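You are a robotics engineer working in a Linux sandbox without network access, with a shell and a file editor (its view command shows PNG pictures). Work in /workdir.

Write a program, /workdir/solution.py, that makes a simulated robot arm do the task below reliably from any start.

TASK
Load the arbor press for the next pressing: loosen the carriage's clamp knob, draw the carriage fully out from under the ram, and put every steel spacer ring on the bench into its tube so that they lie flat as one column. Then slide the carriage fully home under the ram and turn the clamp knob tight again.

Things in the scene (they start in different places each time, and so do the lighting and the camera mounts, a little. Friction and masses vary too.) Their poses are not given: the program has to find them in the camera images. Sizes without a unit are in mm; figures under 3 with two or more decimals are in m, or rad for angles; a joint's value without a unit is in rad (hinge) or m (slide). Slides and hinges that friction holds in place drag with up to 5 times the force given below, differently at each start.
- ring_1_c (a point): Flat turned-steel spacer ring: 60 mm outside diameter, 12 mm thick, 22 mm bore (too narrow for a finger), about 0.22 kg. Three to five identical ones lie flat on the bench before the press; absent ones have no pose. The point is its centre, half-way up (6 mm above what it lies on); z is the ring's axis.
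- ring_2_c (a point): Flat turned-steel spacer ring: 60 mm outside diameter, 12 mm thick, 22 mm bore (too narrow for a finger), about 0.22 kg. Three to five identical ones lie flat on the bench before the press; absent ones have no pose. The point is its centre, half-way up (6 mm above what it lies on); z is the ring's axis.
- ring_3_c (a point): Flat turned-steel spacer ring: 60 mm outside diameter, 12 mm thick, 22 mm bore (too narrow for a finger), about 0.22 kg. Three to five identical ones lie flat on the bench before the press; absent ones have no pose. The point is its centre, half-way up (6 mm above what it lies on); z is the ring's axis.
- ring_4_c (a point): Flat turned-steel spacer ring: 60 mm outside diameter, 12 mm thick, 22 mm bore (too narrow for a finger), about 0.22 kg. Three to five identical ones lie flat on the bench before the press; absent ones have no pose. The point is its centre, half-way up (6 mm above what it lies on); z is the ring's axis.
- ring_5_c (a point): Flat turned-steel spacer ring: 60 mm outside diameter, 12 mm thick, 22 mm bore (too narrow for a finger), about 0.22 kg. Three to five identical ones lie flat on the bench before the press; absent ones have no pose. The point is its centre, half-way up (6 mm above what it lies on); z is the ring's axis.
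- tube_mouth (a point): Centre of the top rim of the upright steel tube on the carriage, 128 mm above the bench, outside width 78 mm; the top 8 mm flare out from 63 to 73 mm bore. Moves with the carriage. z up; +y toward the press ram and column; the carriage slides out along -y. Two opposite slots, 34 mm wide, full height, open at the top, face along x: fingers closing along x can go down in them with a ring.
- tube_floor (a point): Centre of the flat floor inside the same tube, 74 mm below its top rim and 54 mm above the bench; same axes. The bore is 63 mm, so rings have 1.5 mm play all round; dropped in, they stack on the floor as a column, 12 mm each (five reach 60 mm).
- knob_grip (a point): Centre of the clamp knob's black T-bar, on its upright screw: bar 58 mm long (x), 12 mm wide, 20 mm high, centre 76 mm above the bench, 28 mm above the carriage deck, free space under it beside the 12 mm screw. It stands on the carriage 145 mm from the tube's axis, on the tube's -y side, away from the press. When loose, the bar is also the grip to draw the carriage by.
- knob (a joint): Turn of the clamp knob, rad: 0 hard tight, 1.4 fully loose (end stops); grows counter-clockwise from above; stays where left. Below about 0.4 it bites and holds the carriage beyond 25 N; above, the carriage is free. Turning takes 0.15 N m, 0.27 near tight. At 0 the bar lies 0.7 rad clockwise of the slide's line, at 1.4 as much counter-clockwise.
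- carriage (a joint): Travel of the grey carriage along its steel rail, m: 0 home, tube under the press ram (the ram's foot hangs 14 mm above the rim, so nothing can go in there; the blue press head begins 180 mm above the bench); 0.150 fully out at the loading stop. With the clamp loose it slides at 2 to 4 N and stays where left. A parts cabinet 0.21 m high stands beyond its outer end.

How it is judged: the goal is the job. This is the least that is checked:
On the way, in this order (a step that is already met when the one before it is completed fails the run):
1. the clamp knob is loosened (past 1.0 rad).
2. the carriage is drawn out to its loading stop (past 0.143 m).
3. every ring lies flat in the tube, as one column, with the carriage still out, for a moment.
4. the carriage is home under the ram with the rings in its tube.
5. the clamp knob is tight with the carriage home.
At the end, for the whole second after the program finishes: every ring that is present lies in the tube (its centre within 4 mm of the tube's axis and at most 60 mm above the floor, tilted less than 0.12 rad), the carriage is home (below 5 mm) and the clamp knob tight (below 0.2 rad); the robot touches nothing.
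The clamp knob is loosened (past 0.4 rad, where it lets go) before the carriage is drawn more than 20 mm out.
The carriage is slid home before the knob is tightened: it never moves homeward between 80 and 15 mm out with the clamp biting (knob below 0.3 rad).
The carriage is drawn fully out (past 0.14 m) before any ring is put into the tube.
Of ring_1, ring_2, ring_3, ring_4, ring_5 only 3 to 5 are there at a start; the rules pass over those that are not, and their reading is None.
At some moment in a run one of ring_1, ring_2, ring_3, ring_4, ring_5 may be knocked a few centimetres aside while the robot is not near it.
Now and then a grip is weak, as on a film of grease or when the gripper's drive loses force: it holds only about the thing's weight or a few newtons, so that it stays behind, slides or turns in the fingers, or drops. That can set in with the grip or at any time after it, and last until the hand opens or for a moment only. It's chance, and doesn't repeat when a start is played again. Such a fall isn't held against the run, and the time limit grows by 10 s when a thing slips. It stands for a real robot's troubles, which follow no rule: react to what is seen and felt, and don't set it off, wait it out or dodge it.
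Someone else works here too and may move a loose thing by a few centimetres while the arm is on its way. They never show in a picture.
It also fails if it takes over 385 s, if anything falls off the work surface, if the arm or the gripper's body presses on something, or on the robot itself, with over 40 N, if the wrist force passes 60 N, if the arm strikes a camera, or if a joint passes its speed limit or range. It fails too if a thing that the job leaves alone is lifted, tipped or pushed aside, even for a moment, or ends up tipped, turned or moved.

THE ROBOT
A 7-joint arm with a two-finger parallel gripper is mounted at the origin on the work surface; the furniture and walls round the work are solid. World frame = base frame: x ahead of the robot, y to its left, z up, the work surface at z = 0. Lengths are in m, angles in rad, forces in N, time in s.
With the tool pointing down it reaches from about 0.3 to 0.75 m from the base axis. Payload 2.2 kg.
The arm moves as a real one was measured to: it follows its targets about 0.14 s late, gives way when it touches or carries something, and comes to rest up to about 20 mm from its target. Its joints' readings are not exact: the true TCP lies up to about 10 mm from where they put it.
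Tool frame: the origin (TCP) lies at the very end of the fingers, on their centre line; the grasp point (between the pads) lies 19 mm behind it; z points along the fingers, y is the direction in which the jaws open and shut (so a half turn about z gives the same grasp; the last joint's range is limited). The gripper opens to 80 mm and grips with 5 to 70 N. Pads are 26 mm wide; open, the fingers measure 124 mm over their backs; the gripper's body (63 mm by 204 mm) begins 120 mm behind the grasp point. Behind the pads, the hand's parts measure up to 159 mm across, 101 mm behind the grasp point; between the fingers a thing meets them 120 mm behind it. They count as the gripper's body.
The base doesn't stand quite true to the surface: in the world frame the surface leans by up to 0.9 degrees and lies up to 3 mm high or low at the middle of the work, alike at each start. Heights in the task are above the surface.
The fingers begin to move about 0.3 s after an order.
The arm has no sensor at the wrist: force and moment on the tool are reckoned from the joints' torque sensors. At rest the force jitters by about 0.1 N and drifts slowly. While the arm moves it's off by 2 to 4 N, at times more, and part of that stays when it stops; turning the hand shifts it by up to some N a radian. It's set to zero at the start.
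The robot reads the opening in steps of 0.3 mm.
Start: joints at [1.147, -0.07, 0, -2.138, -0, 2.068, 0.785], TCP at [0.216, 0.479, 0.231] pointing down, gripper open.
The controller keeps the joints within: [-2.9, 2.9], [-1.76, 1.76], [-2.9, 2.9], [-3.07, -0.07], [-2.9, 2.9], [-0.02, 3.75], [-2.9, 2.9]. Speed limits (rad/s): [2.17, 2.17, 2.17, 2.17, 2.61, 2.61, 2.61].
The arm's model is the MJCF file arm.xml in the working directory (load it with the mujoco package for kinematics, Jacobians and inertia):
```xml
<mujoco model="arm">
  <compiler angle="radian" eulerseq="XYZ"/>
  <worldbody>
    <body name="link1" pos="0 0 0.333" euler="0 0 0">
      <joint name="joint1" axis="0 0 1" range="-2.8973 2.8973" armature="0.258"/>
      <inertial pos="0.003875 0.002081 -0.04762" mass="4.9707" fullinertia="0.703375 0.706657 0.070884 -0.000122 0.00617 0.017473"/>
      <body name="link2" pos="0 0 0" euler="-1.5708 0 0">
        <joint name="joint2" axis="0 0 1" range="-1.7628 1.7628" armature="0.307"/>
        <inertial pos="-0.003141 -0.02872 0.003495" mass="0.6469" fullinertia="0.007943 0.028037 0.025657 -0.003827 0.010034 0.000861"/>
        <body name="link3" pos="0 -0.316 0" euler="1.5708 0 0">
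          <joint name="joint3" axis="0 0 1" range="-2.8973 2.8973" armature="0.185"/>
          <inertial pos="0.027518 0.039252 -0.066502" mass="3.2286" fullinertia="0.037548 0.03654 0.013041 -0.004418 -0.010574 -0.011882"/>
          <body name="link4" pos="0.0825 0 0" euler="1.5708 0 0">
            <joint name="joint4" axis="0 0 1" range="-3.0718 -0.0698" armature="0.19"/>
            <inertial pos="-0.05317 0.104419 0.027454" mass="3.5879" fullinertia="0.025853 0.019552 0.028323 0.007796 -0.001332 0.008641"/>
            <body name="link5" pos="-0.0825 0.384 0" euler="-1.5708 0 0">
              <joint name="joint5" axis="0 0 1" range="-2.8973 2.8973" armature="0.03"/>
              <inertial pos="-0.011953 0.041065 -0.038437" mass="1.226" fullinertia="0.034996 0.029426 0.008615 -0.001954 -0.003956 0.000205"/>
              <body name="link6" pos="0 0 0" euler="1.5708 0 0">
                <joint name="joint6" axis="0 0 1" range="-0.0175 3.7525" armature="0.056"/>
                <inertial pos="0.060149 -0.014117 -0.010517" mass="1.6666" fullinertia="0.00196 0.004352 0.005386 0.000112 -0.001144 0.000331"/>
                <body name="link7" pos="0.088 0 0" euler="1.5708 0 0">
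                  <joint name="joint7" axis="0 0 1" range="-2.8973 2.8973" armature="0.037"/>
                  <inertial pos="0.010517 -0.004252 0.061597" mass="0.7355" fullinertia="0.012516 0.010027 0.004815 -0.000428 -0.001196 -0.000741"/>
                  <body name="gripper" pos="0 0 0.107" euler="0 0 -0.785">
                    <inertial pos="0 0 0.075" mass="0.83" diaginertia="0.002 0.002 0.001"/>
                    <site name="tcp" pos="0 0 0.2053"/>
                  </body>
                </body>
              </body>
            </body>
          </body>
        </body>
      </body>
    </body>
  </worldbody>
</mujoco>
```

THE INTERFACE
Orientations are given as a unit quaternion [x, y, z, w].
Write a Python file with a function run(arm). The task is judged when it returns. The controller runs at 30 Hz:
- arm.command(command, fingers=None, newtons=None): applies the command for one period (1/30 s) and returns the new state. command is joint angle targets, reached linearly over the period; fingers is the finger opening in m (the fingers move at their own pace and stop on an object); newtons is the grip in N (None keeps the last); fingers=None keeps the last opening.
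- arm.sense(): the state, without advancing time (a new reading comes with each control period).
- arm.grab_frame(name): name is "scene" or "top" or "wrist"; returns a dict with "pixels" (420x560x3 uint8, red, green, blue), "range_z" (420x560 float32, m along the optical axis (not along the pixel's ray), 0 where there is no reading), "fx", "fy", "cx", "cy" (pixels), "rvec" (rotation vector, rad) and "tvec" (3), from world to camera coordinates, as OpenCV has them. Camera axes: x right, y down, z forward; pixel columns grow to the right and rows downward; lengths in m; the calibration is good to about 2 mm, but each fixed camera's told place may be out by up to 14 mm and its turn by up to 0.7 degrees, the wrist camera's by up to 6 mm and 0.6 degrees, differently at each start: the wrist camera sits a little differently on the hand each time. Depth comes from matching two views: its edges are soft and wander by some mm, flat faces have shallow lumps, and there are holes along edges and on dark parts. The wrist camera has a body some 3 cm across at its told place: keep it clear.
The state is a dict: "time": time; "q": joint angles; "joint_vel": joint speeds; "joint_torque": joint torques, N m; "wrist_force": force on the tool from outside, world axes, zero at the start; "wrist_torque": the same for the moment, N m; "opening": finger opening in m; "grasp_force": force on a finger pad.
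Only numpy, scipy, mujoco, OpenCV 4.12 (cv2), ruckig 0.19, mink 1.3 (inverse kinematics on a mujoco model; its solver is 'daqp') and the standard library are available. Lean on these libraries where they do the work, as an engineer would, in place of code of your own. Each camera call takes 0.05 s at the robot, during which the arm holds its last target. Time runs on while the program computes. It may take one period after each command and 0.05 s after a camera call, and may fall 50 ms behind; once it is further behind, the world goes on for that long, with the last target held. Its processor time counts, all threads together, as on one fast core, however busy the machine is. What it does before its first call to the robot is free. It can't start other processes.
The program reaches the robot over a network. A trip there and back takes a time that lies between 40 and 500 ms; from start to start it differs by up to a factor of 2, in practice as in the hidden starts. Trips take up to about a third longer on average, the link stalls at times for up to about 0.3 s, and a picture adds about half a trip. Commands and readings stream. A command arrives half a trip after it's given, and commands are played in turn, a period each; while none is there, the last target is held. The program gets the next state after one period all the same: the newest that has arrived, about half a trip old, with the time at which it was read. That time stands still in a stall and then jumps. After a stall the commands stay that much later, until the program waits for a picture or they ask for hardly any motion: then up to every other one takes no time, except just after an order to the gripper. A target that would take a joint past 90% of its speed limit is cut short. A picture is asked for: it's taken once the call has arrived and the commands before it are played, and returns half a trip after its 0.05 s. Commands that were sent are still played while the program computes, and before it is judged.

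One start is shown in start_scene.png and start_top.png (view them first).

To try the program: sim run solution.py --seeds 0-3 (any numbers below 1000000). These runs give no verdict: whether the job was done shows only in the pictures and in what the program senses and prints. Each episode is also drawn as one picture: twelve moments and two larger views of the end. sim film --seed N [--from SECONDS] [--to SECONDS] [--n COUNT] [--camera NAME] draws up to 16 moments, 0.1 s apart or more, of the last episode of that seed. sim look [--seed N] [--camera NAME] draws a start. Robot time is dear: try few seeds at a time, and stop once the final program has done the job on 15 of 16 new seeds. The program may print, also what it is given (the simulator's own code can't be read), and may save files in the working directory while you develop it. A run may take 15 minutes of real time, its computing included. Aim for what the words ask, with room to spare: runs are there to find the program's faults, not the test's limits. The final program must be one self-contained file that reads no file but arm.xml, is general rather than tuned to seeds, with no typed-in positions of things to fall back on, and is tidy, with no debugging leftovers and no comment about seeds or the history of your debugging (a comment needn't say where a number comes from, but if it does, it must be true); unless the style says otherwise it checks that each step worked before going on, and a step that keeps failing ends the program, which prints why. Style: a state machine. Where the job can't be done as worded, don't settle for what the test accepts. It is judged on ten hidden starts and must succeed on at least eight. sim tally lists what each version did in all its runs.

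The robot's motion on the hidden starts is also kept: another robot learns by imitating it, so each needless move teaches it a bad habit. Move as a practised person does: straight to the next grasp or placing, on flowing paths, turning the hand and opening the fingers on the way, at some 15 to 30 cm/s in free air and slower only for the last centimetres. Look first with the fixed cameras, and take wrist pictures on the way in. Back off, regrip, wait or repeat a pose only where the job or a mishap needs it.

View /workdir/start_scene.png

View /workdir/start_top.png

```bash
cd /workdir; ls -la; sim --help; sim run --help; sim film --help; sim look --help; nproc; python -V
```

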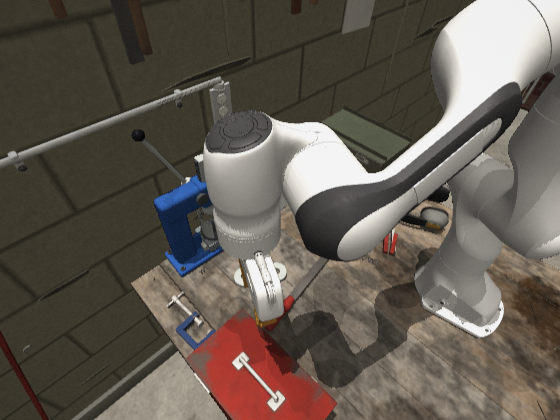

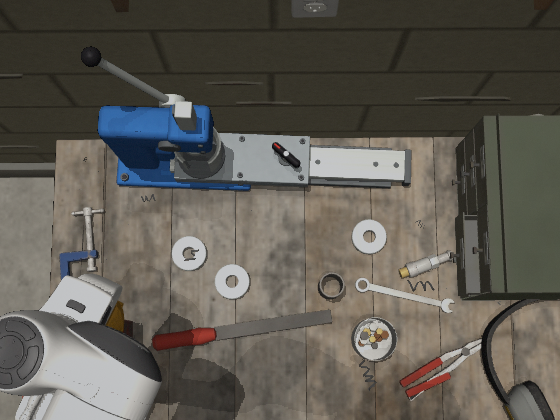

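```text
total 692
drwxr-xr-x  3 agent agent   4096 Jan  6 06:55 .
drwxr-xr-x 23 root  root    4096 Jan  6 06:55 ..
-rw-r--r--  1 agent agent   2533 Jan  1  1970 arm.xml
drwxr-xr-x  2 agent agent   4096 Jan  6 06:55 pics
-rw-r--r--  1 agent agent 371099 Jan  1  1970 start_scene.png
-rw-r--r--  1 agent agent 316168 Jan  1  1970 start_top.png
usage: sim [-h] {run,look,film,tally} ...

positional arguments:
  {run,look,film,tally}

options:
  -h, --help            show this help message and exit
usage: sim run [-h] [--seeds SEEDS] [--film] program

positional arguments:
  program

options:
  -h, --help     show this help message and exit
  --seeds SEEDS
  --film
usage: sim film [-h] [--seed SEED] [--from START] [--to STOP] [--n N]
                [--camera CAMERA]

options:
  -h, --help       show this help message and exit
  --seed SEED
  --from START
  --to STOP
  --n N
  --camera CAMERA
usage: sim look [-h] [--seed SEED] [--camera CAMERA]

options:
  -h, --help       show this help message and exit
  --seed SEED
  --camera CAMERA
4
Python 3.13.15
```

```bash
cd /workdir; for s in 1 2 3 4 5 6; do sim look --seed $s --camera top; done; sim look --seed 1; sim look --seed 1 --camera wrist; ls pics; sim tally
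```

```text
picture: /workdir/pics/look_1.png
picture: /workdir/pics/look_2.png
picture: /workdir/pics/look_3.png
picture: /workdir/pics/look_4.png
picture: /workdir/pics/look_5.png
picture: /workdir/pics/look_6.png
picture: /workdir/pics/look_7.png
picture: /workdir/pics/look_8.png
look_1.png
look_2.png
look_3.png
look_4.png
look_5.png
look_6.png
look_7.png
look_8.png
no runs yet
```

```bash
cd /workdir; python -c "
import cv2,numpy as np
im=[cv2.imread(f'pics/look_{i}.png') for i in range(1,9)]
print([i.shape for i in im])
cv2.imwrite('m.png',np.vstack([np.hstack(im[:3]),np.hstack(im[3:6])]))
"
```

View /workdir/m.png

View /workdir/pics/look_7.png

View /workdir/pics/look_8.png

```text
[(420, 560, 3), (420, 560, 3), (420, 560, 3), (420, 560, 3), (420, 560, 3), (420, 560, 3), (420, 560, 3), (420, 560, 3)]
```

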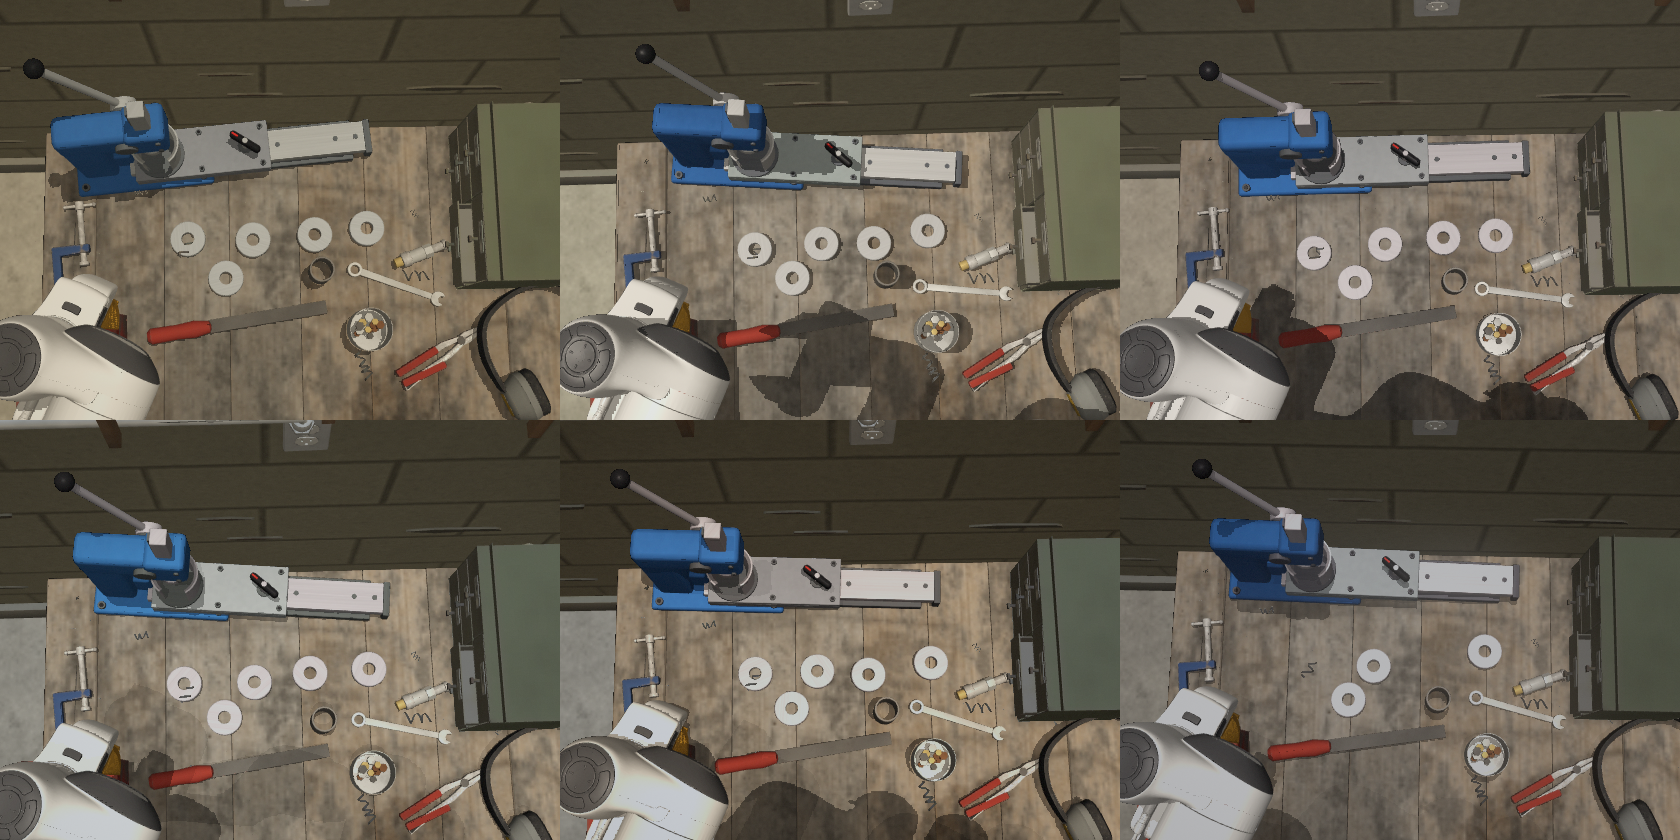

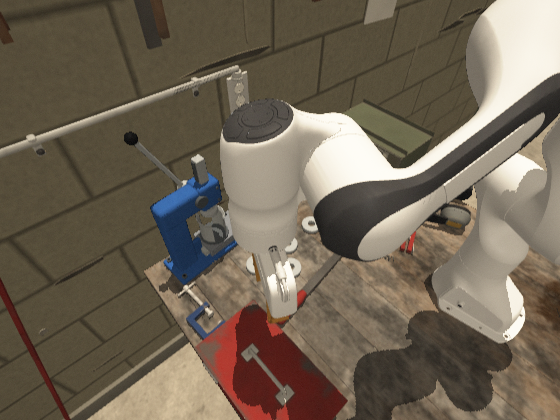

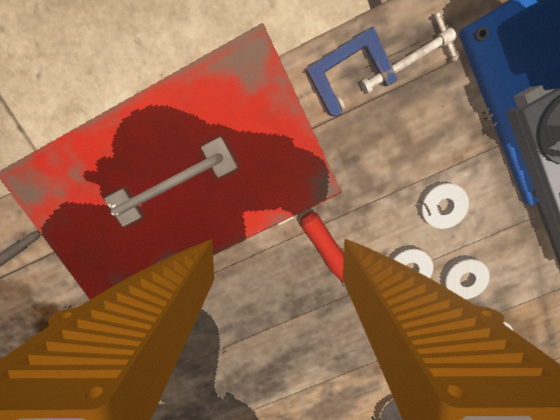

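```bash
cd /workdir; mkdir -p data; cat > probe0.py <<'E'
import pickle,time,glob
def run(arm):
    s=arm.sense(); print(s)
    d={n:arm.grab_frame(n) for n in ('top','scene','wrist')}
    d['top2']=arm.grab_frame('top')
    d['s']=arm.sense(); print(d['s']['time'])
    k=len(glob.glob('/workdir/data/start_*.pkl'))
    pickle.dump(d,open(f'/workdir/data/start_{time.time_ns()}.pkl','wb'))
E
sim run probe0.py --seeds 0-3; ls data
```

```text
seed 0: ran (3.02 s)
  peaks (forces smoothed over 0.04 s; joint_speed as a share of its limit): {'wrist_N': 0.03, 'joint_speed': 0.0}
  printed:
    {'time': 0.0, 'q': array([ 1.14698661e+00, -7.01857550e-02,  2.58128788e-05, -2.13906126e+00,
           -1.02660359e-07,  2.06776442e+00,  7.85025347e-01]), 'joint_vel': array([-0.00354753, -0.00189353, -0.00271146, -0.00037886,  0.0017392 ,
            0.00580108,  0.00063108]), 'joint_torque': array([ -0.30684894, -28.15119313,  -0.36487115,  22.73084337,
             0.54216609,   2.42084368,  -0.06418061]), 'wrist_force': array([0., 0., 0.]), 'wrist_torque': array([-0.00250296, -0.00161901, -0.00376485]), 'grasp_force': 0.0, 'opening': 0.080496}
    1.5917
seed 1: ran (2.66 s)
  peaks (forces smoothed over 0.04 s; joint_speed as a share of its limit): {'wrist_N': 0.03, 'joint_speed': 0.0}
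  printed:
    {'time': 0.0, 'q': array([ 1.14700294e+00, -7.01707897e-02,  3.03976678e-06, -2.13907752e+00,
            4.51025782e-06,  2.06780761e+00,  7.84993070e-01]), 'joint_vel': array([-0.00302319, -0.00056189,  0.00412964,  0.00272314,  0.0021893 ,
            0.00307932,  0.00165837]), 'joint_torque': array([ -0.30605293, -28.14527005,  -0.36202371,  22.73789413,
             0.54744229,   2.42311856,  -0.06427335]), 'wrist_force': array([0., 0., 0.]), 'wrist_torque': array([ 0.00371519, -0.00850019,  0.00251487]), 'grasp_force': 0.0, 'opening': 0.080496}
    1.2417
seed 2: ran (3.14 s)
  peaks (forces smoothed over 0.04 s; joint_speed as a share of its limit): {'wrist_N': 0.03, 'joint_speed': 0.0}
  printed:
    {'time': 0.0, 'q': array([ 1.14702492e+00, -7.01702308e-02,  1.35423204e-05, -2.13906278e+00,
           -1.32559816e-05,  2.06782072e+00,  7.85003953e-01]), 'joint_vel': array([ 0.00227342,  0.00086877,  0.00240702, -0.00299296,  0.00174665,
            0.00124972,  0.00054997]), 'joint_torque': array([ -0.30695579, -28.15070677,  -0.37087622,  22.73077876,
             0.54378878,   2.42124567,  -0.07058736]), 'wrist_force': array([0., 0., 0.]), 'wrist_torque': array([ 0.00093566,  0.00488139, -0.00265859]), 'grasp_force': 0.0, 'opening': 0.080496}
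    1.7167
seed 3: ran (2.94 s)
  peaks (forces smoothed over 0.04 s; joint_speed as a share of its limit): {'wrist_N': 0.03, 'joint_speed': 0.0}
  printed:
    {'time': 0.0, 'q': array([ 1.14700908e+00, -7.01731690e-02, -2.76761111e-06, -2.13906464e+00,
            2.64881995e-05,  2.06779901e+00,  7.85009102e-01]), 'joint_vel': array([ 4.01723854e-04,  1.57645697e-03, -4.49453947e-04, -2.15809057e-03,
            9.44441467e-06, -1.82418916e-03,  8.23656926e-05]), 'joint_torque': array([ -0.30094232, -28.14817741,  -0.36778385,  22.72536949,
             0.54363479,   2.42468357,  -0.06303718]), 'wrist_force': array([0., 0., 0.]), 'wrist_torque': array([-0.00247262, -0.00343739, -0.00525637]), 'grasp_force': 0.0, 'opening': 0.080496}
    1.5333
4 run
start_1799218572375220836.pkl
start_1799218572572266767.pkl
start_1799218572765017175.pkl
start_1799218573111215033.pkl
```

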